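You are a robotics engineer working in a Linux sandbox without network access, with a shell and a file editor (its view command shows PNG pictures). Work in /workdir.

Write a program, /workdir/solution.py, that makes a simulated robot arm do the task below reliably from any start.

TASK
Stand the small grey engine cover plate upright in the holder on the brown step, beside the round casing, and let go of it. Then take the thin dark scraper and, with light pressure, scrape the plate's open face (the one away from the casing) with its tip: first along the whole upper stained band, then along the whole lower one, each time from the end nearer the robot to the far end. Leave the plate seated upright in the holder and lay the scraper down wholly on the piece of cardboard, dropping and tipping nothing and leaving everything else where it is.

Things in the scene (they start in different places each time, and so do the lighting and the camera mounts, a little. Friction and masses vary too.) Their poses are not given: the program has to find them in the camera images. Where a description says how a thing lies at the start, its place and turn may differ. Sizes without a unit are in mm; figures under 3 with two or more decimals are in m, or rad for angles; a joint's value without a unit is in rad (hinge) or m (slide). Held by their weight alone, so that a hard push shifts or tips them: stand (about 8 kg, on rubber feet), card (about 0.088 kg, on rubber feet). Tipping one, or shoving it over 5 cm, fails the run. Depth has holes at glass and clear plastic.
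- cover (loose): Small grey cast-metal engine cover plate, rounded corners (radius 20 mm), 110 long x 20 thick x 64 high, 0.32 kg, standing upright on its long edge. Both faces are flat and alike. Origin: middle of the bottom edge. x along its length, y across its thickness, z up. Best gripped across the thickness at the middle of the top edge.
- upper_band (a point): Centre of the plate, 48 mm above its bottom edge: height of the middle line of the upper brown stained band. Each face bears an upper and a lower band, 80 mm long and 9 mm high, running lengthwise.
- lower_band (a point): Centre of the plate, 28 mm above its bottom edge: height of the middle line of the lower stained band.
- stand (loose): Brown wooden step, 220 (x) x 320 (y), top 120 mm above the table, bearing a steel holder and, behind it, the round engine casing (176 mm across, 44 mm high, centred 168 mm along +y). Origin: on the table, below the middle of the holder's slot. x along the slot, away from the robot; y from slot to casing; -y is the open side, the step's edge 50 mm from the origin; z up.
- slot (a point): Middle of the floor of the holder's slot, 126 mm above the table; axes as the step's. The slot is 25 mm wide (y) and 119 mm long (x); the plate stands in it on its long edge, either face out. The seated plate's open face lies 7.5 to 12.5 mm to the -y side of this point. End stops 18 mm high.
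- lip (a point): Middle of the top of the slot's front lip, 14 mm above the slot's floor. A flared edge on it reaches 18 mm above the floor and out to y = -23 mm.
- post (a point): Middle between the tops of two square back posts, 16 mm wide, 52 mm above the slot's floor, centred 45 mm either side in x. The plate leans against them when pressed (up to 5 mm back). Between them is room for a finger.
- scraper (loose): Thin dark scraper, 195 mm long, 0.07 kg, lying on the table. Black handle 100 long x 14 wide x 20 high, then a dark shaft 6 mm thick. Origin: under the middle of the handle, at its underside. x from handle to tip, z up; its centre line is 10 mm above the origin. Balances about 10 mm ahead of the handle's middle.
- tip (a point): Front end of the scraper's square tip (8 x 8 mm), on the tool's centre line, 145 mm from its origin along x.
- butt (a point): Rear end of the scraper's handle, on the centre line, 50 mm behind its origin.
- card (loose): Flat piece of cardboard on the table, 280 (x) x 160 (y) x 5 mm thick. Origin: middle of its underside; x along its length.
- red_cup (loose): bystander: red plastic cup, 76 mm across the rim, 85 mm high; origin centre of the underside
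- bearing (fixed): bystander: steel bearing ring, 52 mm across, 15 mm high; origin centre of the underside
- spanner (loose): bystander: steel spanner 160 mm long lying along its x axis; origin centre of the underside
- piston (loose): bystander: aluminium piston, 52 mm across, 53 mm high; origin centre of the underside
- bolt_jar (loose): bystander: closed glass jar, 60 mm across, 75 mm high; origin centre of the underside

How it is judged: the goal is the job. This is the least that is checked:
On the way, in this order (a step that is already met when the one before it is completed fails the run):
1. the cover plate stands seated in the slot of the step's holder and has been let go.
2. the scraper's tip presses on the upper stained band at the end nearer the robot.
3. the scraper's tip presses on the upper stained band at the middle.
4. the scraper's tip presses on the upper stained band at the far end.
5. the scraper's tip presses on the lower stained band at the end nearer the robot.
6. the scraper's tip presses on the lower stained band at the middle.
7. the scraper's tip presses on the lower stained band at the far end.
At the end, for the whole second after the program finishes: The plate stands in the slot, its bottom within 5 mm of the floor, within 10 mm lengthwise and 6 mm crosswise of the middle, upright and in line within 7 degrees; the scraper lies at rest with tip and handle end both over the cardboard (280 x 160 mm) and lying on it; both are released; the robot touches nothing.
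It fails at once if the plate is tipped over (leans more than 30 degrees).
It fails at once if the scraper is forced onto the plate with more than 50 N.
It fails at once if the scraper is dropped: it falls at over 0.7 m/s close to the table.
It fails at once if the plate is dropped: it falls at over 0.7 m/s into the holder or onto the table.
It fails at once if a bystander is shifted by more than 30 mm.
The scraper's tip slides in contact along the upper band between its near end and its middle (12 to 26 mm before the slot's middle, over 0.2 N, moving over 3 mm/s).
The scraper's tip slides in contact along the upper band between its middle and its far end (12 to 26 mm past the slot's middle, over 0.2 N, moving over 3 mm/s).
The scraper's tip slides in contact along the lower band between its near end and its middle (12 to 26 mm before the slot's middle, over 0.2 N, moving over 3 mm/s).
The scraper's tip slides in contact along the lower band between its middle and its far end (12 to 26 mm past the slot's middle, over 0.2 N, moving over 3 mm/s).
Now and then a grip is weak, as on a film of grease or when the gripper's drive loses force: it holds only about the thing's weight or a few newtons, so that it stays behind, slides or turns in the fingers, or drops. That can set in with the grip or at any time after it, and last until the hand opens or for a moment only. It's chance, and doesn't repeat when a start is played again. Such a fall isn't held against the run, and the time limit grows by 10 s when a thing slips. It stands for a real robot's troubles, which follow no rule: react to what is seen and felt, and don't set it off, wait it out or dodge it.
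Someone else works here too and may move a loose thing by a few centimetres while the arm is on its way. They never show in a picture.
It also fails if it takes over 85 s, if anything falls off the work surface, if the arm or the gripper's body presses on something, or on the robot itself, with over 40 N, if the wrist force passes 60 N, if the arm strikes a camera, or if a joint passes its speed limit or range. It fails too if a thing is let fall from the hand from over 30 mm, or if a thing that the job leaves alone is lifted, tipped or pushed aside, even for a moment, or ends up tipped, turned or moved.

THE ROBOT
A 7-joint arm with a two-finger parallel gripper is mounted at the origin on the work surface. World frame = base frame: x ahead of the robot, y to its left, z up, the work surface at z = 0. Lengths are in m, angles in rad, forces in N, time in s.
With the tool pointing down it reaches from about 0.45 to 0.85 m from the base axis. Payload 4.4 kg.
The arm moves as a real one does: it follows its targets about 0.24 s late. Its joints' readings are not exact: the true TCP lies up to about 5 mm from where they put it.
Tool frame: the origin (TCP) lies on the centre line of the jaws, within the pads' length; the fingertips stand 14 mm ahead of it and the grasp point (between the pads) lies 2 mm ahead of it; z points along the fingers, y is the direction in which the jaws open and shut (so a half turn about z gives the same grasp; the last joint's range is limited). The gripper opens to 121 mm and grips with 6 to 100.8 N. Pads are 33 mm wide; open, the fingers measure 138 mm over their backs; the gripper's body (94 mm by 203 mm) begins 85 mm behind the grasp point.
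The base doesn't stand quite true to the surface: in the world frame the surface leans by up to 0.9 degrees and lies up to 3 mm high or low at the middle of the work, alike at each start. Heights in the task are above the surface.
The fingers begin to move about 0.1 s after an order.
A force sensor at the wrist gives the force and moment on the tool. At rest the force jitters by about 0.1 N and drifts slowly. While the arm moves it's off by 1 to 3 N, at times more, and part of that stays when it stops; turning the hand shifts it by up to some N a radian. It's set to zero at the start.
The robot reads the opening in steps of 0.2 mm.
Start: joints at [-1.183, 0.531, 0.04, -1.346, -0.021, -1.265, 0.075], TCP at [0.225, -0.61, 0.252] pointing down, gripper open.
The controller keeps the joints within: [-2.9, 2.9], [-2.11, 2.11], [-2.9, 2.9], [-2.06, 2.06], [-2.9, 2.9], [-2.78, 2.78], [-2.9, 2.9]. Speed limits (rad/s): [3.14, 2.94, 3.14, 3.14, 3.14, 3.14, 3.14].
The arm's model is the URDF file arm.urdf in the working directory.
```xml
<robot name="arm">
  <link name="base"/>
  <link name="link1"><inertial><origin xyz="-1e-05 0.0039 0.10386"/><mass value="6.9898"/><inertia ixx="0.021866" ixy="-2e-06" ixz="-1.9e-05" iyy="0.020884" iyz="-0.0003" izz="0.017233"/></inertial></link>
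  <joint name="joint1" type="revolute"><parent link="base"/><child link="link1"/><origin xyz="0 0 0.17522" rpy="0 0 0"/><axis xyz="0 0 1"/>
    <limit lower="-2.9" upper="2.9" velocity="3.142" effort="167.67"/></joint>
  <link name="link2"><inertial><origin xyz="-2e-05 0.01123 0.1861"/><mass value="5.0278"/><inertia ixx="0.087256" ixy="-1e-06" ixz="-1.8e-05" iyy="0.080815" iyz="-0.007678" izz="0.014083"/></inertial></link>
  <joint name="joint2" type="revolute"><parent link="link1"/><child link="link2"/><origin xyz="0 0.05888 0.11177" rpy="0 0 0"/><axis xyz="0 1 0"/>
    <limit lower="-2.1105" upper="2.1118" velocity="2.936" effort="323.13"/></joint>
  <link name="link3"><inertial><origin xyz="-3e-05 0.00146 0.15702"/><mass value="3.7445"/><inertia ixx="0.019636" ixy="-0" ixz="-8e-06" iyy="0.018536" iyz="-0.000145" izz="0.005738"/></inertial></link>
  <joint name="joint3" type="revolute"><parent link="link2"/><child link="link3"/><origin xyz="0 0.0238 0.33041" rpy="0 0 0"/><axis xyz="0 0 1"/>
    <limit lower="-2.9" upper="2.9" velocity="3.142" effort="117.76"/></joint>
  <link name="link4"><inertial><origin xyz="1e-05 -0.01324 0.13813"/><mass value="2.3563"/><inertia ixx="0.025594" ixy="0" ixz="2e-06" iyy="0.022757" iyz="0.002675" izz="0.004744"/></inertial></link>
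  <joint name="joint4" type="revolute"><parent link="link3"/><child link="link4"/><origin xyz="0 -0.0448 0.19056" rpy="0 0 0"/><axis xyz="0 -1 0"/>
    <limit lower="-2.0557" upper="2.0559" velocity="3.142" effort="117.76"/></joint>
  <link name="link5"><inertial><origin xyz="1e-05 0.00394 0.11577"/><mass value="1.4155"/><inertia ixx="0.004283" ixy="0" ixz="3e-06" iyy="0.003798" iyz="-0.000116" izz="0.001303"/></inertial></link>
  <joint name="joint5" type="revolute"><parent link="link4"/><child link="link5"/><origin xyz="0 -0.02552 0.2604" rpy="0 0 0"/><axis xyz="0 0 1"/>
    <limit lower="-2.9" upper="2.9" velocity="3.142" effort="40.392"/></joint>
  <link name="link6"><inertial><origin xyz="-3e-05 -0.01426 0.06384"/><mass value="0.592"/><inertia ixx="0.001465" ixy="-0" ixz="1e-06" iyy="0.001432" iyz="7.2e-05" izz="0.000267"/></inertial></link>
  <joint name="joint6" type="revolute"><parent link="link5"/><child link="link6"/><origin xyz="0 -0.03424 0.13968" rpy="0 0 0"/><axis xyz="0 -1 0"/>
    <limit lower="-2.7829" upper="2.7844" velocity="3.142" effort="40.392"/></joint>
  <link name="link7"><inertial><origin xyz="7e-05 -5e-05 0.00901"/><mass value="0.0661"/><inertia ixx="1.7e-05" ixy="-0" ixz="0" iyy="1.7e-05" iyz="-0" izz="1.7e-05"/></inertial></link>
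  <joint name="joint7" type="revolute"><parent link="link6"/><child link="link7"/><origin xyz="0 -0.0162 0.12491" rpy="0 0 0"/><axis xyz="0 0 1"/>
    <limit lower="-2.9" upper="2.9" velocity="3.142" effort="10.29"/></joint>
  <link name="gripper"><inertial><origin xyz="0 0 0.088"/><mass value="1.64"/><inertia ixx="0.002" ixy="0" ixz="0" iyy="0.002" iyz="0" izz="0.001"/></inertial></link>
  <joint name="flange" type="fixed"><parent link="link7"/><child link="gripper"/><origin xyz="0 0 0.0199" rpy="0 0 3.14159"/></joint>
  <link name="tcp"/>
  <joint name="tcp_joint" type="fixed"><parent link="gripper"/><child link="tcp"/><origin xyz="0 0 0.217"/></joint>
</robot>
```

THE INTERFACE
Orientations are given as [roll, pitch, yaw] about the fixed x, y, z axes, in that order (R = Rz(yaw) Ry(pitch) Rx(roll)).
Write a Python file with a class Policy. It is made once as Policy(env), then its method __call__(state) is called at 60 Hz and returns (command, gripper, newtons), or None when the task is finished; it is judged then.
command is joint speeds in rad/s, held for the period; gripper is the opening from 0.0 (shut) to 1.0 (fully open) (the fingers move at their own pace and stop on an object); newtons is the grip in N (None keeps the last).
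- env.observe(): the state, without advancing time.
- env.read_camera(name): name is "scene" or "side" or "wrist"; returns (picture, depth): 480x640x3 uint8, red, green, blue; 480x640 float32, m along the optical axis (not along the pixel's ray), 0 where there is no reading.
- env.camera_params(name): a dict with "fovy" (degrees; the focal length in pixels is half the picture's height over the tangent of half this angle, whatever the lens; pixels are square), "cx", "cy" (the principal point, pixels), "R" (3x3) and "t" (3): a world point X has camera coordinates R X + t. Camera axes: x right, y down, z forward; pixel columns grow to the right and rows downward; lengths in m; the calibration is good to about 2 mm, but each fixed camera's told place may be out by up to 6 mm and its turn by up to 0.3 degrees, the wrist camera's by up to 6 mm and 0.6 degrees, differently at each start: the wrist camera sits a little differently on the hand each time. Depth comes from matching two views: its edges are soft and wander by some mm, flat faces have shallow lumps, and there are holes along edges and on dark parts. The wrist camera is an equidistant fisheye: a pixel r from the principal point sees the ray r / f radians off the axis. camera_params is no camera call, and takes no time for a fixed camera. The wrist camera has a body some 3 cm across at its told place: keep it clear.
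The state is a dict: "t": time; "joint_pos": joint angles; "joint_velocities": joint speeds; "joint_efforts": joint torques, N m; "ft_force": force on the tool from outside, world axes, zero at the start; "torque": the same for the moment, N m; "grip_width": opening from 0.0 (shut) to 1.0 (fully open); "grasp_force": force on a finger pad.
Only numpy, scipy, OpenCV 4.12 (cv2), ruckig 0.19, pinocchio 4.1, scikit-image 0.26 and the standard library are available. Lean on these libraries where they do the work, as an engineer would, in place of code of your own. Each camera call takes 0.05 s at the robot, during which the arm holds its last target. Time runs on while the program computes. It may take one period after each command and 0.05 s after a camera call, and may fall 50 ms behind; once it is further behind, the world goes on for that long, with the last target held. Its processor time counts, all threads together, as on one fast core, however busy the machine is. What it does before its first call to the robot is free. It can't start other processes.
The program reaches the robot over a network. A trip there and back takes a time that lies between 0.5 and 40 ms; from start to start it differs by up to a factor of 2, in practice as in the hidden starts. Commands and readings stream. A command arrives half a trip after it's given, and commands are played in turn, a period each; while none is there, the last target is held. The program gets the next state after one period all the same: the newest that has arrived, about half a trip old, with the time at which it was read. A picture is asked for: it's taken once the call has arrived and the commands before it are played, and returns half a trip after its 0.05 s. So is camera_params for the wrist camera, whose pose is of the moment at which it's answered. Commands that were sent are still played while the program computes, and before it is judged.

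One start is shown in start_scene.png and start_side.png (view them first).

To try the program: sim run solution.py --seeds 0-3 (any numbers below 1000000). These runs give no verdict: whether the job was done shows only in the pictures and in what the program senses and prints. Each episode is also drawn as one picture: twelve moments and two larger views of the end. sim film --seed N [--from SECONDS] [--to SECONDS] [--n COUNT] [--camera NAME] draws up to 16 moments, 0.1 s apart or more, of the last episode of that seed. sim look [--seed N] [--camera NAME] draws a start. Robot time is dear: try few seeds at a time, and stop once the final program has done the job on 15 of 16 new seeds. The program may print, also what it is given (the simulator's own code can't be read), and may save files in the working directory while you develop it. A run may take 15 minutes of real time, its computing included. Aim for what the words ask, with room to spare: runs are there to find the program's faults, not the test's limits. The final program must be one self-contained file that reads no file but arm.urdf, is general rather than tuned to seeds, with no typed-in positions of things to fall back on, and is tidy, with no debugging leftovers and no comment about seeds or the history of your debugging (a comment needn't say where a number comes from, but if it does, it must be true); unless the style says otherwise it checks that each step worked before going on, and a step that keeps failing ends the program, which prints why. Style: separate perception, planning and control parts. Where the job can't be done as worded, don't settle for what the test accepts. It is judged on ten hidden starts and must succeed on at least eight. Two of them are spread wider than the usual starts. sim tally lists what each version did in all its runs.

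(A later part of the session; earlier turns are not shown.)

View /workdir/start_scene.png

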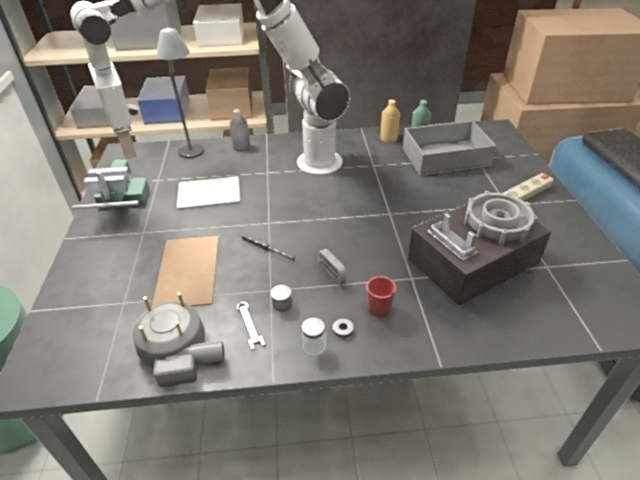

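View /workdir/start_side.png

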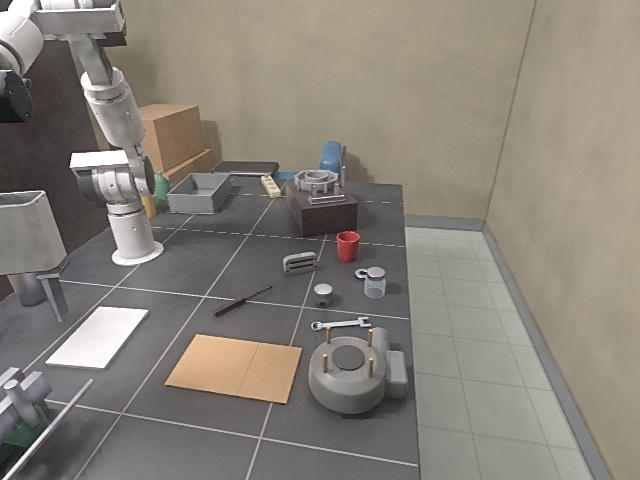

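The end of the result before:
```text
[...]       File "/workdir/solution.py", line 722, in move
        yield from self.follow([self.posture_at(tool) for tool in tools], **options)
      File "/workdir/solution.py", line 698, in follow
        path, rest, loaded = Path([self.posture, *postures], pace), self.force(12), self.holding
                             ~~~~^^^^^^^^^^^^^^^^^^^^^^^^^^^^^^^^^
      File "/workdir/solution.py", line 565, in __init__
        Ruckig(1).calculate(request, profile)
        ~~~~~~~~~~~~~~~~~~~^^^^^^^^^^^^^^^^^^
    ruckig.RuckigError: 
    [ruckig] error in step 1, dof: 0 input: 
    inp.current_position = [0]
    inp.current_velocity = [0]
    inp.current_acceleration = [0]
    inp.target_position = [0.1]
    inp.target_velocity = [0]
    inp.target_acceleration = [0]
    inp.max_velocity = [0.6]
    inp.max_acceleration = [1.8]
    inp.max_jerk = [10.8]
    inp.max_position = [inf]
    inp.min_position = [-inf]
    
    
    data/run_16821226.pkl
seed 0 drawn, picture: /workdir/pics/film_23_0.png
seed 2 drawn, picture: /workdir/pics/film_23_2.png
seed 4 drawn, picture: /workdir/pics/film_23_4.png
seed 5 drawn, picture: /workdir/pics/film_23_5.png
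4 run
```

```bash
cd /workdir; wc -l solution.py; python3 -c "
exec(open('dev/ld.py').read())
d,k,V=load(16778923)
for st,q,o in d['log'][1100::30]: print('%.1f'%st['t'],q,f2(k.forward(q)),o)
W=V[-2:]
d,k,V=load(16821226);W+=V[-2:];show(W,(0,.03))
v=V[-1];s=search(v,SCRAPER,np.array([.432,.065]),.1);print(s,fit_edges(v,SCRAPER,s[1],0))
trace(d,k,50,55,8)
d,k,V=load(16807789);trace(d,k,30,35,6)
d,k,V=load(16855290);trace(d,k,30,34,12)
"
```

View /workdir/pics/a.png

```text
1121 solution.py
20.1 [ 0.29  0.36  0.   -1.57  0.01 -1.21 -1.14] [541.73 128.86 260.   180.     0.01  81.72] 0.04
20.6 [ 0.21  0.38  0.   -1.55  0.01 -1.22 -2.14] [557.9   84.35 260.   180.     0.   134.24] 0.04
21.1 [ 0.16  0.39  0.   -1.55  0.01 -1.2  -2.73] [565.65  57.43 251.67 180.     0.   164.98] 0.04
21.6 [ 0.16  0.46  0.   -1.67  0.01 -1.01 -2.73] [ 565.66   57.41  170.   -180.     -0.    165.  ] 0.04
22.1 [ 0.16  0.46  0.   -1.67  0.01 -1.01 -2.73] [ 565.66   57.41  170.   -180.     -0.    165.  ] 0.04
22.8 [ 0.17  0.47 -0.02 -1.67  0.03 -1.   -2.55] [565.06  56.71 167.11 179.53  -0.   153.86] 0.04
23.3 [ 0.21  0.47 -0.09 -1.71  0.07 -0.94 -1.9 ] [562.89  54.21 156.73 177.86   0.   113.9 ] 0.04
23.8 [ 0.28  0.48 -0.15 -1.74  0.07 -0.87 -1.18] [560.7   51.7  146.25 176.17  -0.    73.56] 0.04
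24.3 [ 0.36  0.52 -0.22 -1.74  0.04 -0.87 -0.44] [558.49  49.21 135.78 174.47  -0.    33.22] 0.04
24.8 [ 0.41  0.59 -0.29 -1.67  0.06 -0.94  0.25] [556.27  46.74 125.3  172.78  -0.    -7.12] 0.04
25.3 [ 0.41  0.67 -0.36 -1.57  0.16 -1.07  0.86] [554.04  44.29 114.83 171.09  -0.   -47.46] 0.04
25.8 [ 0.37  0.74 -0.42 -1.5   0.31 -1.17  1.4 ] [551.8   41.86 104.35 169.4   -0.   -87.8 ] 0.04
26.3 [ 0.32  0.77 -0.49 -1.51  0.5  -1.18  1.91] [ 549.55   39.44   93.87  167.71   -0.   -128.13] 0.04
26.8 [ 0.31  0.75 -0.56 -1.61  0.7  -1.08  2.39] [ 547.29   37.05   83.4   166.02    0.   -168.47] 0.04
27.3 [ 0.32  0.73 -0.6  -1.71  0.82 -0.98  2.68] [545.93  35.62  77.1  165.    -0.   167.28] 0.04
27.8 [ 0.32  0.73 -0.6  -1.71  0.82 -0.98  2.68] [545.93  35.62  77.09 165.     0.   167.25] 0.04
28.4 [ 0.33  0.77 -0.6  -1.72  0.88 -0.95  2.65] [549.05  44.09  50.96 165.     0.   166.94] 0.04
28.9 [ 0.34  0.83 -0.6  -1.73  0.95 -0.91  2.6 ] [550.93  52.44  19.06 165.    -0.   166.94] 0.04
29.4 [ 0.34  0.83 -0.6  -1.73  0.95 -0.91  2.6 ] [550.93  52.44  19.06 165.    -0.   166.94] 0.0
29.9 [ 0.34  0.8  -0.6  -1.72  0.92 -0.93  2.62] [550.13  48.96  32.37 165.     0.   166.94] 0.0
30.4 [ 0.34  0.76 -0.6  -1.71  0.86 -0.95  2.66] [549.17  44.88  57.27 165.     0.   166.94] 0.0
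30.9 [ 0.35  0.58 -0.6  -1.62  0.66 -1.12  2.88] [549.17  44.88 177.02 165.     0.   166.94] 0.0
(np.float32(0.74954623), array([0.44, 0.08, 0.96])) None
50.01 [438.75  77.64  94.98] [ -0.78  -4.03 -49.55] F [ 0.71 -0.81 -0.71] M [-0.06 -0.    0.07] w 13.8 g 45.0
50.14 [437.89  76.44  66.05] [  0.07  -2.83 -25.7 ] F [ 0.01 -1.08 -2.36] M [-0.05 -0.01  0.04] w 13.8 g 45.0
50.27 [437.38  75.2   49.7 ] [ 0.59 -1.59 -9.44] F [-0.08 -1.49 -1.95] M [-0.07  0.01  0.05] w 13.8 g 45.0
50.41 [437.93  74.6   43.98] [ 0.03 -0.99 -3.72] F [-0.18 -1.2  -0.33] M [-0.04 -0.02  0.05] w 13.8 g 45.0
50.54 [438.48  74.28  42.43] [-0.51 -0.67 -2.17] F [-0.16 -0.94 -0.85] M [-0.05 -0.    0.05] w 13.8 g 45.0
50.67 [438.48  74.08  41.61] [-0.52 -0.47 -1.35] F [-0.34 -0.86 -0.74] M [-0.05 -0.01  0.04] w 13.8 g 45.0
50.81 [438.34  73.89  41.08] [-0.37 -0.28 -1.22] F [-0.09 -1.22 -0.72] M [-0.06 -0.01  0.05] w 13.8 g 45.0
50.94 [438.26  73.78  40.66] [-0.3  -0.17 -2.4 ] F [-0.25 -1.17 -1.03] M [-0.04 -0.01  0.06] w 13.8 g 45.0
51.08 [438.21  73.72  39.63] [-0.25 -0.11 -2.97] F [-0.03 -1.36 -0.86] M [-0.06 -0.02  0.03] w 13.8 g 45.0
51.21 [438.13  73.66  38.16] [-0.17 -0.05 -3.1 ] F [-0.  -1.6 -0.6] M [-0.06  0.    0.05] w 13.8 g 45.0
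51.34 [438.1   73.64  36.61] [-0.13 -0.03 -3.15] F [-0.33 -0.86 -0.48] M [-0.07  0.    0.05] w 13.8 g 45.0
51.48 [438.1   73.64  35.04] [-0.14 -0.03 -3.18] F [-0.2  -1.44 -0.88] M [-0.04 -0.01  0.06] w 13.8 g 45.0
51.61 [438.11  73.64  33.46] [-0.14 -0.03 -3.2 ] F [ 0.01 -0.65 -0.24] M [-0.03  0.    0.04] w 13.8 g 45.0
51.74 [438.13  73.65  31.88] [-0.16 -0.04 -3.22] F [-0.11 -1.12 -0.25] M [-0.05  0.    0.04] w 13.8 g 45.0
51.88 [438.12  73.65  30.28] [-0.15 -0.04 -3.22] F [-0.36 -0.88 -0.64] M [-0.04 -0.01  0.06] w 13.8 g 45.0
52.01 [438.12  73.65  28.68] [-0.16 -0.04 -3.22] F [-0.37 -1.23 -0.58] M [-0.06  0.02  0.06] w 13.8 g 45.0
52.14 [438.13  73.66  27.09] [-0.16 -0.05 -3.23] F [-0.57 -1.22 -0.59] M [-0.07  0.02  0.07] w 13.8 g 45.0
52.27 [438.12  73.66  25.48] [-0.16 -0.05 -3.22] F [-0.41 -1.58 -0.82] M [-0.07 -0.    0.06] w 13.8 g 45.0
52.41 [438.12  73.67  23.88] [-0.16 -0.06 -3.22] F [-0.32 -1.23 -0.45] M [-0.09  0.    0.06] w 13.8 g 45.0
52.54 [438.12  73.66  22.28] [-0.15 -0.05 -3.22] F [ 0.07 -1.45 -0.34] M [-0.06  0.02  0.04] w 13.8 g 45.0
52.67 [438.12  73.66  20.69] [-0.16 -0.05 -3.23] F [-0.05 -1.52 -1.08] M [-0.07  0.01  0.06] w 13.8 g 45.0
52.81 [438.12  73.67  19.08] [-0.16 -0.06 -3.22] F [-0.66 -1.32 -0.17] M [-0.05  0.03  0.04] w 13.8 g 45.0
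52.94 [438.13  73.62  18.29] [-0.01  0.03  0.03] F [-4.6   2.53 26.94] M [1.13 1.   0.1 ] w 13.8 g 45.0
53.08 [438.48  73.28  18.18] [-0.36  0.37  0.15] F [-0.3  -1.61 -0.44] M [-0.06  0.01  0.04] w 19.3 g 0.0
53.21 [438.46  73.01  18.22] [-0.34  0.64  0.11] F [-0.2  -1.37  0.14] M [-0.06  0.01  0.05] w 29.3 g 0.0
53.34 [438.39  72.98  18.22] [-0.27  0.67  0.22] F [-0.12 -1.23  0.16] M [-0.06 -0.    0.07] w 29.9 g 0.0
53.48 [438.44  73.21  18.43] [-0.32  0.44  5.43] F [-0.18 -1.28  0.13] M [-0.05 -0.    0.05] w 30.1 g 0.0
53.61 [437.73  72.82  20.71] [ 0.38  0.83 20.12] F [-0.43 -0.63  0.1 ] M [-0.05  0.    0.05] w 30.1 g 0.0
53.74 [437.21  72.58  30.25] [ 0.89  1.05 29.15] F [-0.3  -1.92 -1.11] M [-0.07 -0.01  0.06] w 30.1 g 0.0
53.88 [438.02  73.37  45.91] [ 0.07  0.26 21.89] F [ 0.38 -1.39 -1.02] M [-0.05 -0.02  0.04] w 30.1 g 0.0
54.01 [438.6   73.89  59.3 ] [-0.5  -0.26  9.21] F [-0.22 -1.5   0.83] M [-0.06  0.    0.05] w 30.1 g 0.0
54.14 [438.47  73.84  65.51] [-0.37 -0.21 12.05] F [-0.79 -1.46 -0.36] M [-0.08 -0.01  0.06] w 30.1 g 0.0
54.27 [437.55  73.26  71.02] [ 0.54  0.37 36.83] F [ 0.23 -1.91 -2.31] M [-0.04  0.03  0.03] w 30.1 g 0.0
54.41 [437.31  73.47  88.22] [ 0.78  0.17 56.32] F [ 0.63 -2.02 -0.86] M [-0.05  0.03  0.05] w 30.1 g 0.0
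54.54 [438.15  74.63 117.16] [-0.05 -0.99 49.54] F [ 0.7  -1.97  0.99] M [-0.06 -0.02  0.06] w 30.1 g 0.0
54.67 [439.1   75.18 145.45] [-1.   -1.55 24.55] F [-0.29 -2.35  0.94] M [-0.09 -0.03  0.07] w 30.1 g 0.0
54.81 [438.99  74.71 161.25] [-0.89 -1.07  8.75] F [-0.56 -0.7   1.12] M [-0.06  0.    0.06] w 30.1 g 0.0
54.94 [438.21  73.91 166.53] [-0.11 -0.27  3.47] F [-0.7  -1.73  0.42] M [-0.07  0.02  0.06] w 30.1 g 0.0
30.00 [545.36  42.49 180.48] [-0.2   1.29 -0.59] F [ 1.95  0.48 -0.49] M [ 0.05 -0.04  0.02] w 13.8 g 45.0
30.10 [545.3   43.23 180.38] [-0.14  0.55 -0.49] F [ 1.44  1.02 -0.63] M [ 0.05 -0.06  0.03] w 13.8 g 45.0
30.20 [545.27  43.5  180.33] [-0.12  0.28 -0.44] F [ 1.52  0.79 -0.96] M [ 0.04 -0.04  0.02] w 13.8 g 45.0
30.30 [545.26  43.57 180.3 ] [-0.1   0.3  -0.41] F [ 1.72  0.94 -0.88] M [ 0.04 -0.04  0.03] w 13.8 g 45.0
30.40 [545.24  43.62 180.28] [-0.11  0.74 -0.39] F [ 1.57  0.92 -1.11] M [ 0.04 -0.04  0.03] w 13.8 g 45.0
30.50 [545.23  43.79 180.27] [-0.11  1.07 -0.39] F [ 1.57  1.05 -1.18] M [ 0.04 -0.05  0.02] w 13.8 g 45.0
30.60 [545.2   44.16 180.25] [-0.09  1.21 -0.36] F [ 1.8   1.12 -0.81] M [ 0.04 -0.04  0.01] w 13.8 g 45.0
30.70 [545.16  44.6  180.23] [-0.07  1.26 -0.35] F [ 1.5   1.4  -1.02] M [ 0.04 -0.05  0.04] w 13.8 g 45.0
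30.80 [545.12  45.1  180.22] [-0.04  1.26 -0.33] F [ 1.71  1.09 -0.52] M [ 0.04 -0.06  0.02] w 13.8 g 45.0
30.90 [545.08  45.59 180.2 ] [-0.02  1.27 -0.31] F [ 1.46  0.98 -0.92] M [ 0.04 -0.05  0.02] w 13.8 g 45.0
31.00 [545.03  46.09 180.18] [ 0.01  1.27 -0.29] F [ 1.03  0.76 -1.28] M [ 0.04 -0.02  0.02] w 13.8 g 45.0
31.10 [544.99  46.57 180.16] [ 0.03  1.29 -0.27] F [ 1.9   0.86 -1.21] M [ 0.04 -0.05  0.03] w 13.8 g 45.0
31.20 [544.95  46.94 180.14] [ 0.06  1.36 -0.26] F [ 1.65 -1.74 -0.9 ] M [-0.52 -0.05  0.02] w 13.8 g 45.0
31.30 [544.92  46.95 180.17] [ 0.09  1.39 -0.28] F [ 1.43 -2.09 -0.83] M [-0.62 -0.    0.05] w 13.8 g 45.0
31.40 [544.92  46.99 180.18] [ 0.09  1.36 -0.3 ] F [ 1.31 -3.43 -0.69] M [-0.85 -0.01  0.07] w 13.8 g 45.0
31.50 [544.92  47.02 180.19] [ 0.26  1.31 -0.31] F [ 1.42 -4.44 -0.34] M [-1.09 -0.01  0.07] w 13.8 g 45.0
31.60 [544.92  47.04 180.19] [ 1.34  1.26 -0.31] F [ 1.51 -4.75 -0.17] M [-1.2  -0.01  0.06] w 13.8 g 45.0
31.70 [545.19  47.05 180.12] [ 3.16  1.25 -0.24] F [ 0.65 -5.08 -0.66] M [-1.29  0.12  0.12] w 13.8 g 45.0
31.80 [545.98  47.09 180.06] [ 5.28  1.22 -0.17] F [ 0.34 -5.26 -1.73] M [-1.41  0.17  0.16] w 13.8 g 45.0
31.90 [547.6   47.16 180.04] [ 6.66  1.15 -0.15] F [ 0.59 -5.95 -1.6 ] M [-1.53  0.17  0.16] w 13.8 g 45.0
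32.00 [549.9   47.26 180.02] [ 7.37  1.02 -0.13] F [ 0.86 -6.71 -0.36] M [-1.68  0.18  0.18] w 13.8 g 45.0
32.10 [552.57  47.36 179.98] [ 7.71  0.88 -0.09] F [ 0.35 -6.68 -0.99] M [-1.64  0.2   0.18] w 13.8 g 45.0
32.20 [555.47  47.45 179.95] [ 7.8   0.78 -0.07] F [ 0.59 -5.13 -0.78] M [-1.47  0.16  0.17] w 13.8 g 45.0
32.30 [558.5   47.54 179.97] [ 7.77  0.7  -0.09] F [ 1.33 -4.86 -1.37] M [-1.3   0.14  0.17] w 13.8 g 45.0
32.40 [561.54  47.64 179.98] [ 7.74  0.63 -0.09] F [ 1.17 -4.   -1.06] M [-1.17  0.12  0.14] w 13.8 g 45.0
32.50 [564.59  47.74 180.01] [ 7.68  0.6  -0.12] F [ 0.31 -3.95 -1.36] M [-0.99  0.09  0.12] w 13.8 g 45.0
32.60 [567.75  47.84 180.14] [ 7.52  0.57 -0.25] F [ 0.13 -3.69 -0.38] M [-0.96  0.09  0.12] w 13.8 g 45.0
32.70 [570.9   47.94 180.25] [ 7.37  0.56 -0.36] F [ 1.41 -2.84  0.04] M [-0.83  0.05  0.1 ] w 13.8 g 45.0
32.80 [573.98  48.05 180.29] [ 7.29  0.57 -0.4 ] F [ 0.95 -2.54 -0.27] M [-0.88  0.07  0.11] w 13.8 g 45.0
32.90 [576.99  48.16 180.29] [ 7.28  0.56 -0.4 ] F [ 0.13 -3.66 -1.05] M [-0.9   0.07  0.11] w 13.8 g 45.0
33.00 [580.    48.27 180.29] [ 7.27  0.51 -0.4 ] F [ 0.74 -3.5  -0.93] M [-0.9   0.07  0.1 ] w 13.8 g 45.0
33.10 [583.01  48.39 180.29] [ 7.26  0.48 -0.41] F [ 0.36 -3.54 -0.38] M [-0.94  0.1   0.1 ] w 13.8 g 45.0
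33.20 [586.01  48.5  180.3 ] [ 7.26  0.46 -0.41] F [ 1.21 -3.18 -0.96] M [-0.95  0.08  0.12] w 13.8 g 45.0
33.30 [589.    48.6  180.31] [ 7.26  0.42 -0.42] F [ 1.6  -3.65 -0.08] M [-0.98  0.09  0.11] w 13.8 g 45.0
33.40 [592.    48.72 180.3 ] [ 7.26  0.38 -0.42] F [ 1.07 -3.47 -1.61] M [-0.95  0.09  0.12] w 13.8 g 45.0
33.50 [595.01  48.83 180.31] [ 7.25  0.35 -0.42] F [ 0.02 -3.18 -0.86] M [-1.    0.1   0.12] w 13.8 g 45.0
33.60 [598.01  48.94 180.31] [ 7.25  0.34 -0.42] F [ 0.17 -3.51 -1.01] M [-1.    0.08  0.13] w 13.8 g 45.0
33.70 [601.    49.05 180.31] [ 7.26  0.3  -0.42] F [ 1.36 -3.99  0.22] M [-1.01  0.09  0.11] w 13.8 g 45.0
33.80 [604.01  49.16 180.31] [ 7.25  0.28 -0.42] F [ 1.06 -3.06 -0.51] M [-1.    0.08  0.12] w 13.8 g 45.0
33.90 [607.01  49.27 180.31] [ 7.25  0.26 -0.43] F [ 1.37 -3.07 -1.02] M [-0.99  0.09  0.11] w 13.8 g 45.0
34.00 [610.01  49.38 180.31] [ 7.25  0.23 -0.43] F [ 0.9  -3.58 -1.  ] M [-0.97  0.07  0.13] w 13.8 g 45.0
34.10 [613.01  49.5  180.31] [ 7.25  0.21 -0.43] F [ 1.25 -3.25 -1.91] M [-0.95  0.09  0.12] w 13.8 g 45.0
34.20 [616.01  49.6  180.32] [ 6.83  0.17 -0.43] F [ 1.03 -3.55 -0.86] M [-0.96  0.08  0.12] w 13.8 g 45.0
34.30 [618.93  49.7  180.3 ] [ 5.49  0.11 -0.41] F [ 0.92 -3.72 -0.76] M [-0.93  0.06  0.13] w 13.8 g 45.0
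34.40 [621.43  49.8  180.24] [ 3.58  0.01 -0.35] F [ 0.63 -3.45 -1.13] M [-0.92  0.07  0.11] w 13.8 g 45.0
34.50 [623.19  49.86 180.2 ] [ 1.82 -0.06 -0.31] F [ 1.17 -3.34 -0.76] M [-0.89  0.08  0.11] w 13.8 g 45.0
34.60 [624.15  49.89 180.21] [ 0.86 -0.09 -0.33] F [ 1.33 -3.06 -0.82] M [-0.88  0.06  0.12] w 13.8 g 45.0
34.70 [624.61  49.9  180.3 ] [ 0.39 -0.1  -0.41] F [ 1.05 -3.17 -0.73] M [-0.88  0.06  0.1 ] w 13.8 g 45.0
34.85 [624.9   49.92 180.37] [ 0.14 -0.96 -0.49] F [ 1.17 -2.94 -1.37] M [-0.87  0.06  0.1 ] w 13.8 g 45.0
34.95 [625.03  49.87 180.38] [ 0.17 -5.36 -0.5 ] F [ 1.29 -1.35 -1.02] M [-0.5   0.03  0.07] w 13.8 g 45.0
30.01 [463.96 126.46 184.86] [-0.27  1.16 -0.32] F [-1.04  0.   -0.66] M [ 0.01 -0.01  0.  ] w 13.8 g 25.7
30.21 [463.88 127.26 184.82] [-0.22  1.01 -0.28] F [-0.67 -1.66 -0.8 ] M [-0.48 -0.05 -0.02] w 13.8 g 25.7
30.41 [463.85 127.9  184.86] [-0.19  0.53 -0.32] F [-0.54 -1.83 -0.45] M [-0.52 -0.08 -0.03] w 13.8 g 25.7
30.61 [463.82 128.26 184.88] [-0.18  0.33 -0.34] F [-0.33 -1.9  -0.78] M [-0.5  -0.1  -0.05] w 13.8 g 25.7
30.81 [463.81 128.48 184.89] [-0.17  0.27 -0.35] F [-0.14 -2.09 -0.81] M [-0.49 -0.11 -0.05] w 13.8 g 25.7
31.01 [463.77 128.65 184.88] [-0.13  0.26 -0.35] F [-0.27 -2.   -0.63] M [-0.5  -0.12 -0.05] w 13.8 g 25.7
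31.21 [463.71 128.79 184.85] [-0.08  0.26 -0.31] F [-0.34 -2.28 -0.65] M [-0.49 -0.12 -0.05] w 13.8 g 25.7
31.41 [463.71 128.95 184.87] [-0.09  0.25 -0.34] F [-0.23 -2.03 -0.71] M [-0.5  -0.12 -0.04] w 13.8 g 25.7
31.61 [463.72 129.1  184.88] [-0.1   0.26 -0.35] F [-0.16 -1.98 -1.04] M [-0.49 -0.11 -0.06] w 13.8 g 25.7
31.81 [463.72 129.26 184.87] [-0.1   0.26 -0.34] F [-0.07 -1.94 -0.53] M [-0.49 -0.09 -0.04] w 13.8 g 25.7
32.01 [463.71 129.42 184.87] [-0.11  0.28 -0.34] F [-0.26 -1.67 -0.72] M [-0.51 -0.09 -0.04] w 13.8 g 25.7
32.21 [463.71 129.6  184.87] [-0.11  0.28 -0.34] F [-0.34 -1.8  -0.93] M [-0.5  -0.07 -0.04] w 13.8 g 25.7
32.41 [463.69 129.76 184.88] [-0.1   0.29 -0.34] F [-0.36 -1.99 -0.79] M [-0.49 -0.1  -0.05] w 13.8 g 25.7
32.61 [463.68 129.95 184.88] [-0.1   0.28 -0.34] F [-0.52 -1.91 -0.75] M [-0.48 -0.1  -0.06] w 13.8 g 25.7
32.81 [463.68 130.12 184.87] [-0.11  0.27 -0.34] F [-0.38 -1.79 -0.99] M [-0.5  -0.11 -0.03] w 13.8 g 25.7
33.01 [463.69 130.31 184.87] [-0.11  0.26 -0.34] F [-0.33 -2.25 -0.87] M [-0.49 -0.09 -0.04] w 13.8 g 25.7
33.21 [463.65 130.46 184.87] [-0.06 -0.18 -0.33] F [-0.41 -2.03 -0.97] M [-0.5  -0.12 -0.06] w 13.8 g 25.7
33.41 [463.73 130.26 184.87] [  0.46 -11.27  -0.34] F [-1.08  0.8  -1.14] M [ 0.05  0.02 -0.01] w 13.8 g 25.7
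33.61 [464.08 121.49 184.67] [  0.46 -15.09  -0.13] F [-0.44  0.34 -0.56] M [ 0.04 -0.   -0.01] w 13.8 g 25.7
33.81 [464.54 110.06 184.88] [ 0.01 -4.38  0.52] F [-0.64 -0.03 -0.9 ] M [-0.04  0.    0.  ] w 13.8 g 25.7
```

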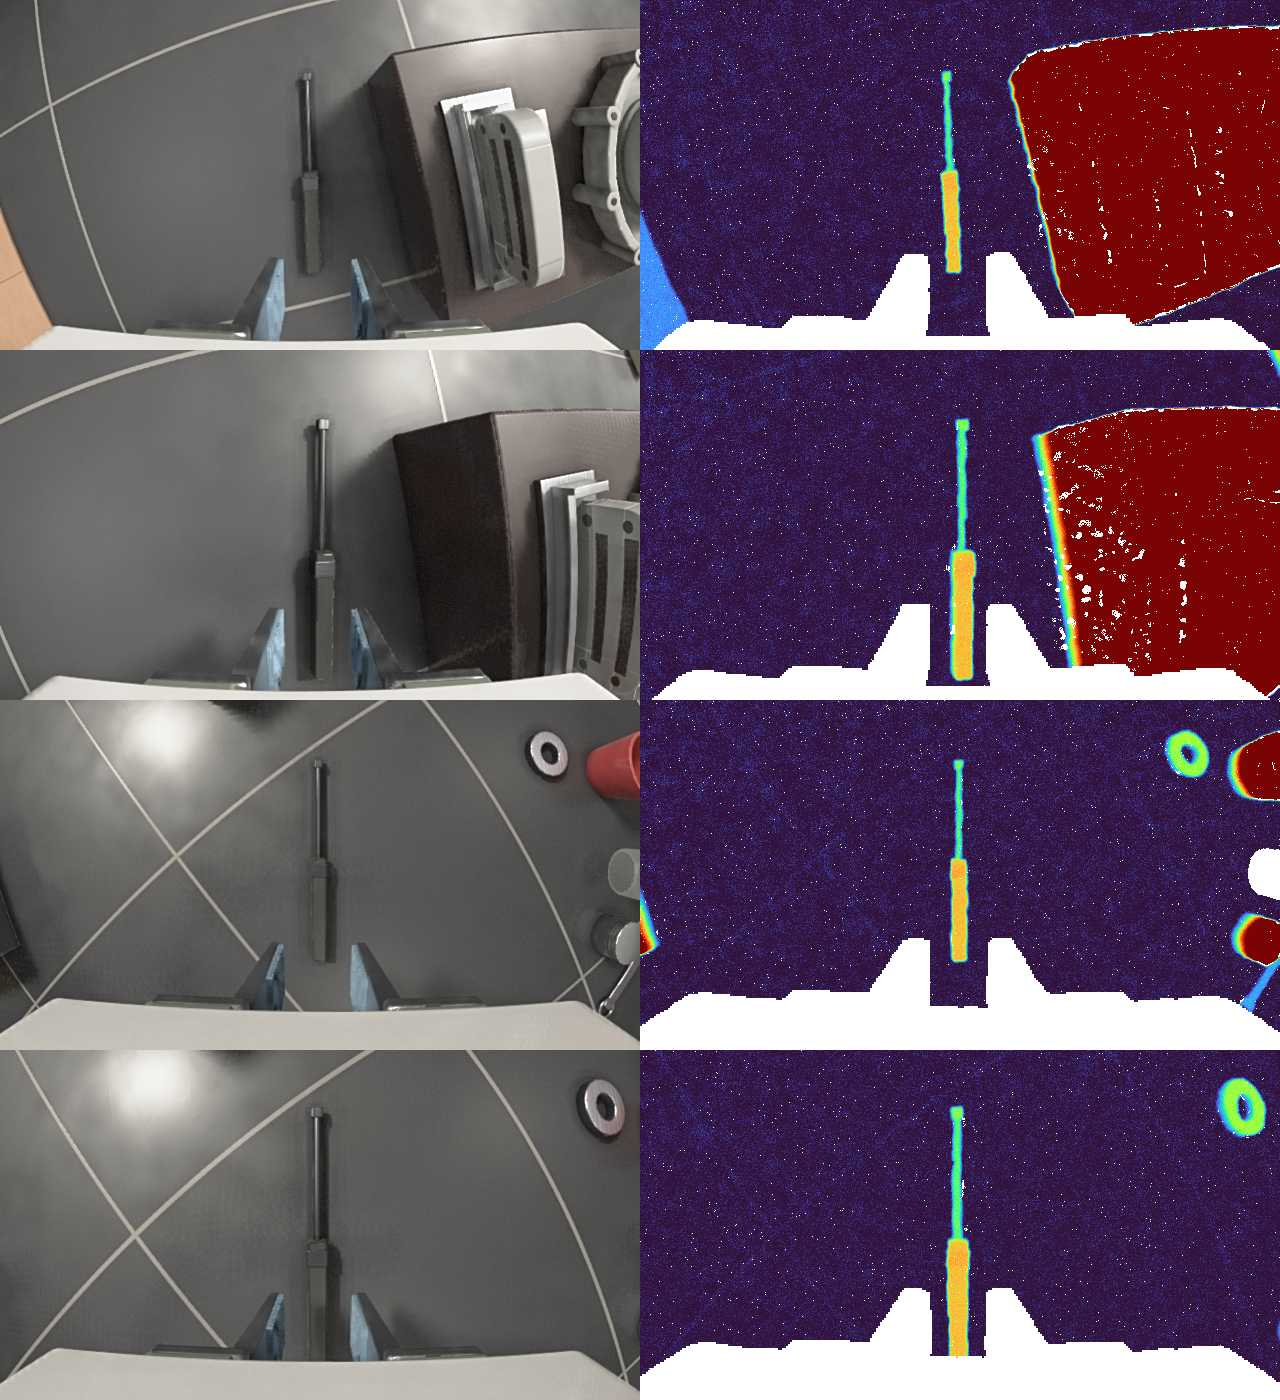

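```bash
cd /workdir; cat >> dev/ld.py <<'E'
def grips(d):
    last=-9
    for st,q,o in d['log']:
        g=st['grasp_force']
        if abs(g-last)>max(1.5,.25*last): print('%.2f:%.1f(w%.1f)'%(st['t'],g,st['grip_width']*121),end=' ');last=g
    print()
E
python3 -c "
exec(open('dev/ld.py').read())
for n in(16855290,16821226,16807789):
  d,k,V=load(n);grips(d)
d,k,V=load(16821226);trace(d,k,45.3,47,6)"; sed -n 1,30p solution.py | head -5; grep -c . solution.py; grep -n "^class \|^def " solution.py | awk -F'[ (:]' '{print $3}' | sort | uniq -d
```

```text
0.20:0.0(w121.0) 6.41:44.8(w19.9) 16.69:0.0(w20.5) 23.79:45.0(w13.8) 23.99:29.4(w13.8) 49.41:45.0(w13.8) 74.02:0.0(w14.4) 
0.21:0.0(w121.0) 6.43:45.0(w19.9) 17.06:0.0(w20.5) 24.21:45.0(w13.8) 29.94:33.7(w13.8) 29.96:19.0(w14.0) 29.98:10.7(w14.0) 29.99:6.7(w14.0) 30.02:4.7(w14.0) 30.07:45.0(w13.8) 53.02:0.0(w14.4) 
0.24:0.0(w121.0) 7.48:44.9(w19.9) 16.88:0.0(w20.5) 24.50:45.0(w13.8) 48.94:0.0(w14.4) 
45.31 [631.94 234.63 163.25] [ 4.17  0.62 -0.42] F [ 0.13 -6.59 -0.83] M [-1.27  0.06  0.19] w 13.8 g 45.0
45.41 [633.94 234.91 163.19] [ 2.25  0.32 -0.36] F [ 0.59 -6.45 -0.25] M [-1.27  0.07  0.2 ] w 13.8 g 45.0
45.51 [635.15 235.08 163.19] [ 1.05  0.12 -0.36] F [-0.12 -6.15 -0.69] M [-1.25  0.06  0.19] w 13.8 g 45.0
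45.61 [635.73 235.16 163.26] [ 0.48  0.03 -0.43] F [-0.01 -6.11 -0.7 ] M [-1.27  0.05  0.19] w 13.8 g 45.0
45.76 [636.09 235.21 163.36] [ 0.16 -0.3  -0.53] F [-0.13 -6.31 -1.02] M [-1.26  0.03  0.2 ] w 13.8 g 45.0
45.86 [636.18 235.21 163.37] [ 0.57 -3.83 -0.54] F [ 0.12 -5.68 -0.78] M [-1.17  0.07  0.21] w 13.8 g 45.0
45.96 [636.25 235.15 163.31] [ 1.26 -9.35 -0.48] F [ 0.19 -2.76 -0.49] M [-0.46 -0.02  0.07] w 13.8 g 45.0
46.06 [636.78 233.98 163.15] [  1.06 -10.75  -0.32] F [-0.12 -0.55 -0.54] M [-0.04 -0.02  0.06] w 13.8 g 45.0
46.16 [637.2  230.22 162.95] [ 0.66 -7.09  0.06] F [ 0.84 -1.58 -0.54] M [-0.08 -0.05  0.05] w 13.8 g 45.0
46.26 [637.48 227.08 163.08] [ 0.44 -4.36  4.81] F [ 0.21 -2.64 -0.52] M [-0.13 -0.01  0.06] w 13.8 g 45.0
46.36 [637.85 225.42 164.01] [ 0.27 -4.17 20.82] F [ 1.09 -1.69 -1.51] M [-0.08 -0.09  0.05] w 13.8 g 45.0
46.46 [636.9  223.76 169.14] [ 1.53 -4.7  41.12] F [ 1.46 -0.69 -2.85] M [-0.07 -0.01  0.05] w 13.8 g 45.0
46.56 [637.44 222.1  183.09] [ 1.28 -5.19 52.11] F [ 0.61 -0.54 -0.51] M [-0.07 -0.03  0.04] w 13.8 g 45.0
46.66 [638.51 220.42 203.47] [ 0.25 -4.48 47.39] F [ 0.03 -1.47 -1.41] M [-0.09 -0.03  0.06] w 13.8 g 45.0
46.76 [639.41 218.76 224.6 ] [-3.13  3.44 31.67] F [ 1.49 -0.53  0.41] M [-0.11 -0.03  0.04] w 13.8 g 45.0
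46.86 [639.42 218.34 240.72] [-10.54  22.02  19.68] F [ 0.87 -2.47  0.42] M [-0.18 -0.04  0.05] w 13.8 g 45.0
46.96 [636.86 222.83 250.41] [-17.67  39.32  14.9 ] F [ 0.75 -3.39 -0.22] M [-0.25 -0.08  0.04] w 13.8 g 45.0
"""Seat the cover plate in its holder, scrape both stained bands, lay the scraper on the card.

Parts: perception (pictures -> poses), planning (poses -> grasps and paths), control (paths ->
joint speeds) and the job, which strings them together. Steps that take time are generators that
yield one joint speed command per period. Poses are pinocchio SE3s in the level frame: the base
923
```

```bash
cd /workdir; python3 -c "
exec(open('dev/ld.py').read())
d,k,V=load(16821226);rows=[]
for v in V[-6:-3]:
  print(f2(scraper_in_hand(v)))
  P=v.tool_points;z=cv2.applyColorMap(np.clip(np.nan_to_num((P[...,2]+.01)/.04*255),0,255).astype(np.uint8),cv2.COLORMAP_TURBO);z[np.isnan(P[...,2])]=255
  rows.append(np.hstack([v.rgb[:260,270:370,::-1],z[:260,270:370]]))
cv2.imwrite('pics/a.png',cv2.resize(np.hstack(rows),None,fx=2.5,fy=2.5,interpolation=0))"
```

View /workdir/pics/a.png

```text
[-16.55  -0.93  20.09 180.    -0.07   0.58]
[-20.64  -1.02  20.03 180.    -0.16   0.59]
[-20.39  -1.11  19.15 180.    -0.57   0.66]
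```

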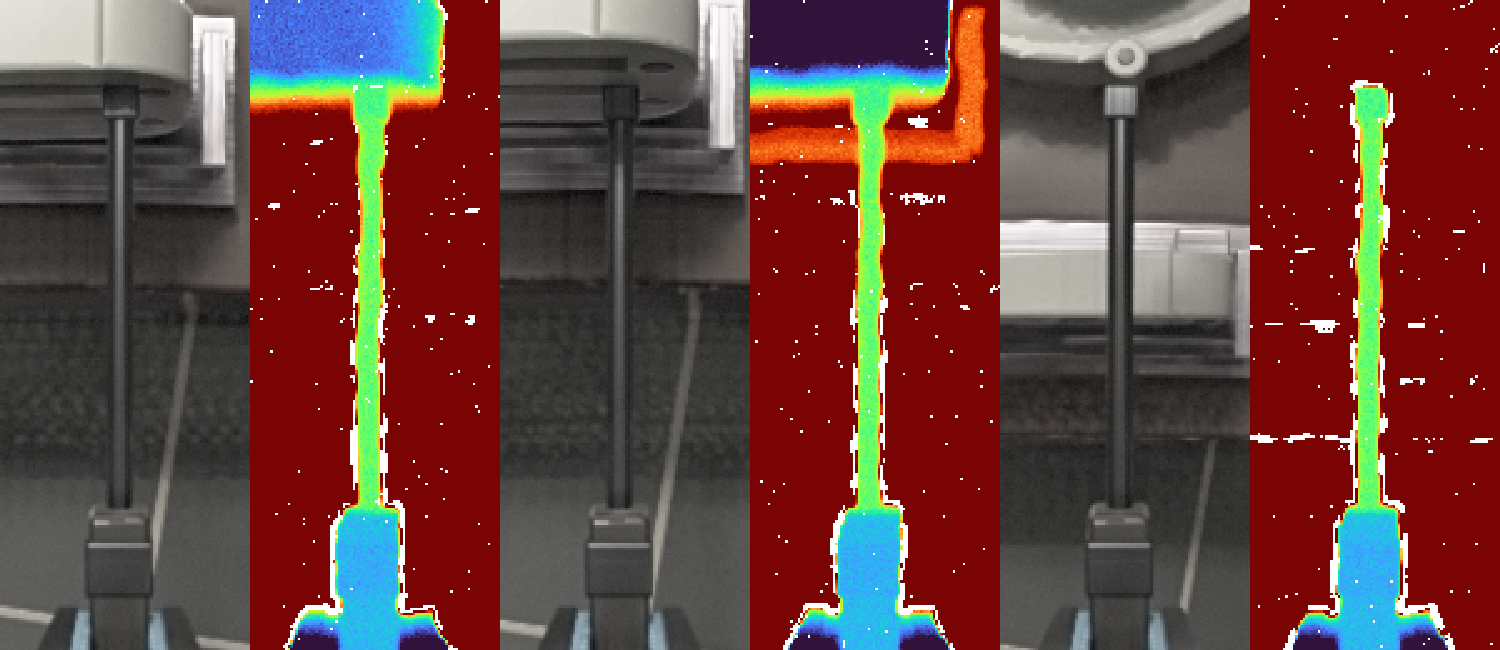

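```bash
cd /workdir; python3 -c "
exec(open('dev/ld.py').read())
d,k,V=load(16821226)
for v in (V[-7],V[-4]):
    points=v.tool_points
    points = points[(abs(points[..., 1]) < 0.012) & (abs(points[..., 0] - 0.105) < 0.075)& (abs(points[..., 2] - 0.010) < 0.045)].astype(float)
    sl=np.floor(points[:,0]/.003)
    for i in np.unique(sl):
        s=points[sl==i];t=s[s[:,2]<s[:,2].min()+.002];print('%d:%d,%.1f'%(i*3,len(t),np.median(t[:,2])*1e3),end=' ')
    print(f2(scraper_in_hand(v)))
"
```

```text
30:92,-0.9 33:63,-1.1 36:93,-0.3 39:50,0.6 42:26,7.0 45:32,7.2 48:31,7.2 51:29,7.6 54:24,7.0 57:21,6.7 60:37,7.3 63:33,6.8 66:15,6.6 69:29,7.0 72:25,7.1 75:33,7.4 78:31,7.3 81:40,7.7 84:30,7.4 87:30,7.1 90:23,7.4 93:23,7.2 96:22,7.1 99:21,6.9 102:27,7.3 105:24,7.3 108:16,6.8 111:28,7.3 114:23,7.4 117:14,6.7 120:20,7.1 123:27,7.4 126:27,6.2 129:50,6.0 132:20,6.0 135:5,8.5 138:7,19.4 144:1,37.6 [-10.2   -0.85  19.63 180.    -0.3    0.6 ]
30:58,-1.3 33:83,-0.8 36:91,-0.1 39:48,0.4 42:30,6.9 45:30,7.3 48:31,7.1 51:14,7.1 54:27,7.3 57:32,7.2 60:23,7.0 63:15,6.7 66:18,7.0 69:33,7.6 72:27,7.0 75:25,7.2 78:24,6.8 81:31,7.4 84:23,7.0 87:27,7.3 90:21,7.5 93:29,7.4 96:23,7.0 99:19,7.0 102:26,7.5 105:22,7.3 108:23,7.6 111:21,7.4 114:23,7.6 117:29,7.5 120:25,7.1 123:29,7.2 126:26,6.3 129:34,5.9 132:23,6.1 135:8,9.0 138:4,21.2 141:1,31.7 144:1,44.9 147:1,51.4 [-20.39  -1.11  19.15 180.    -0.57   0.66]
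```

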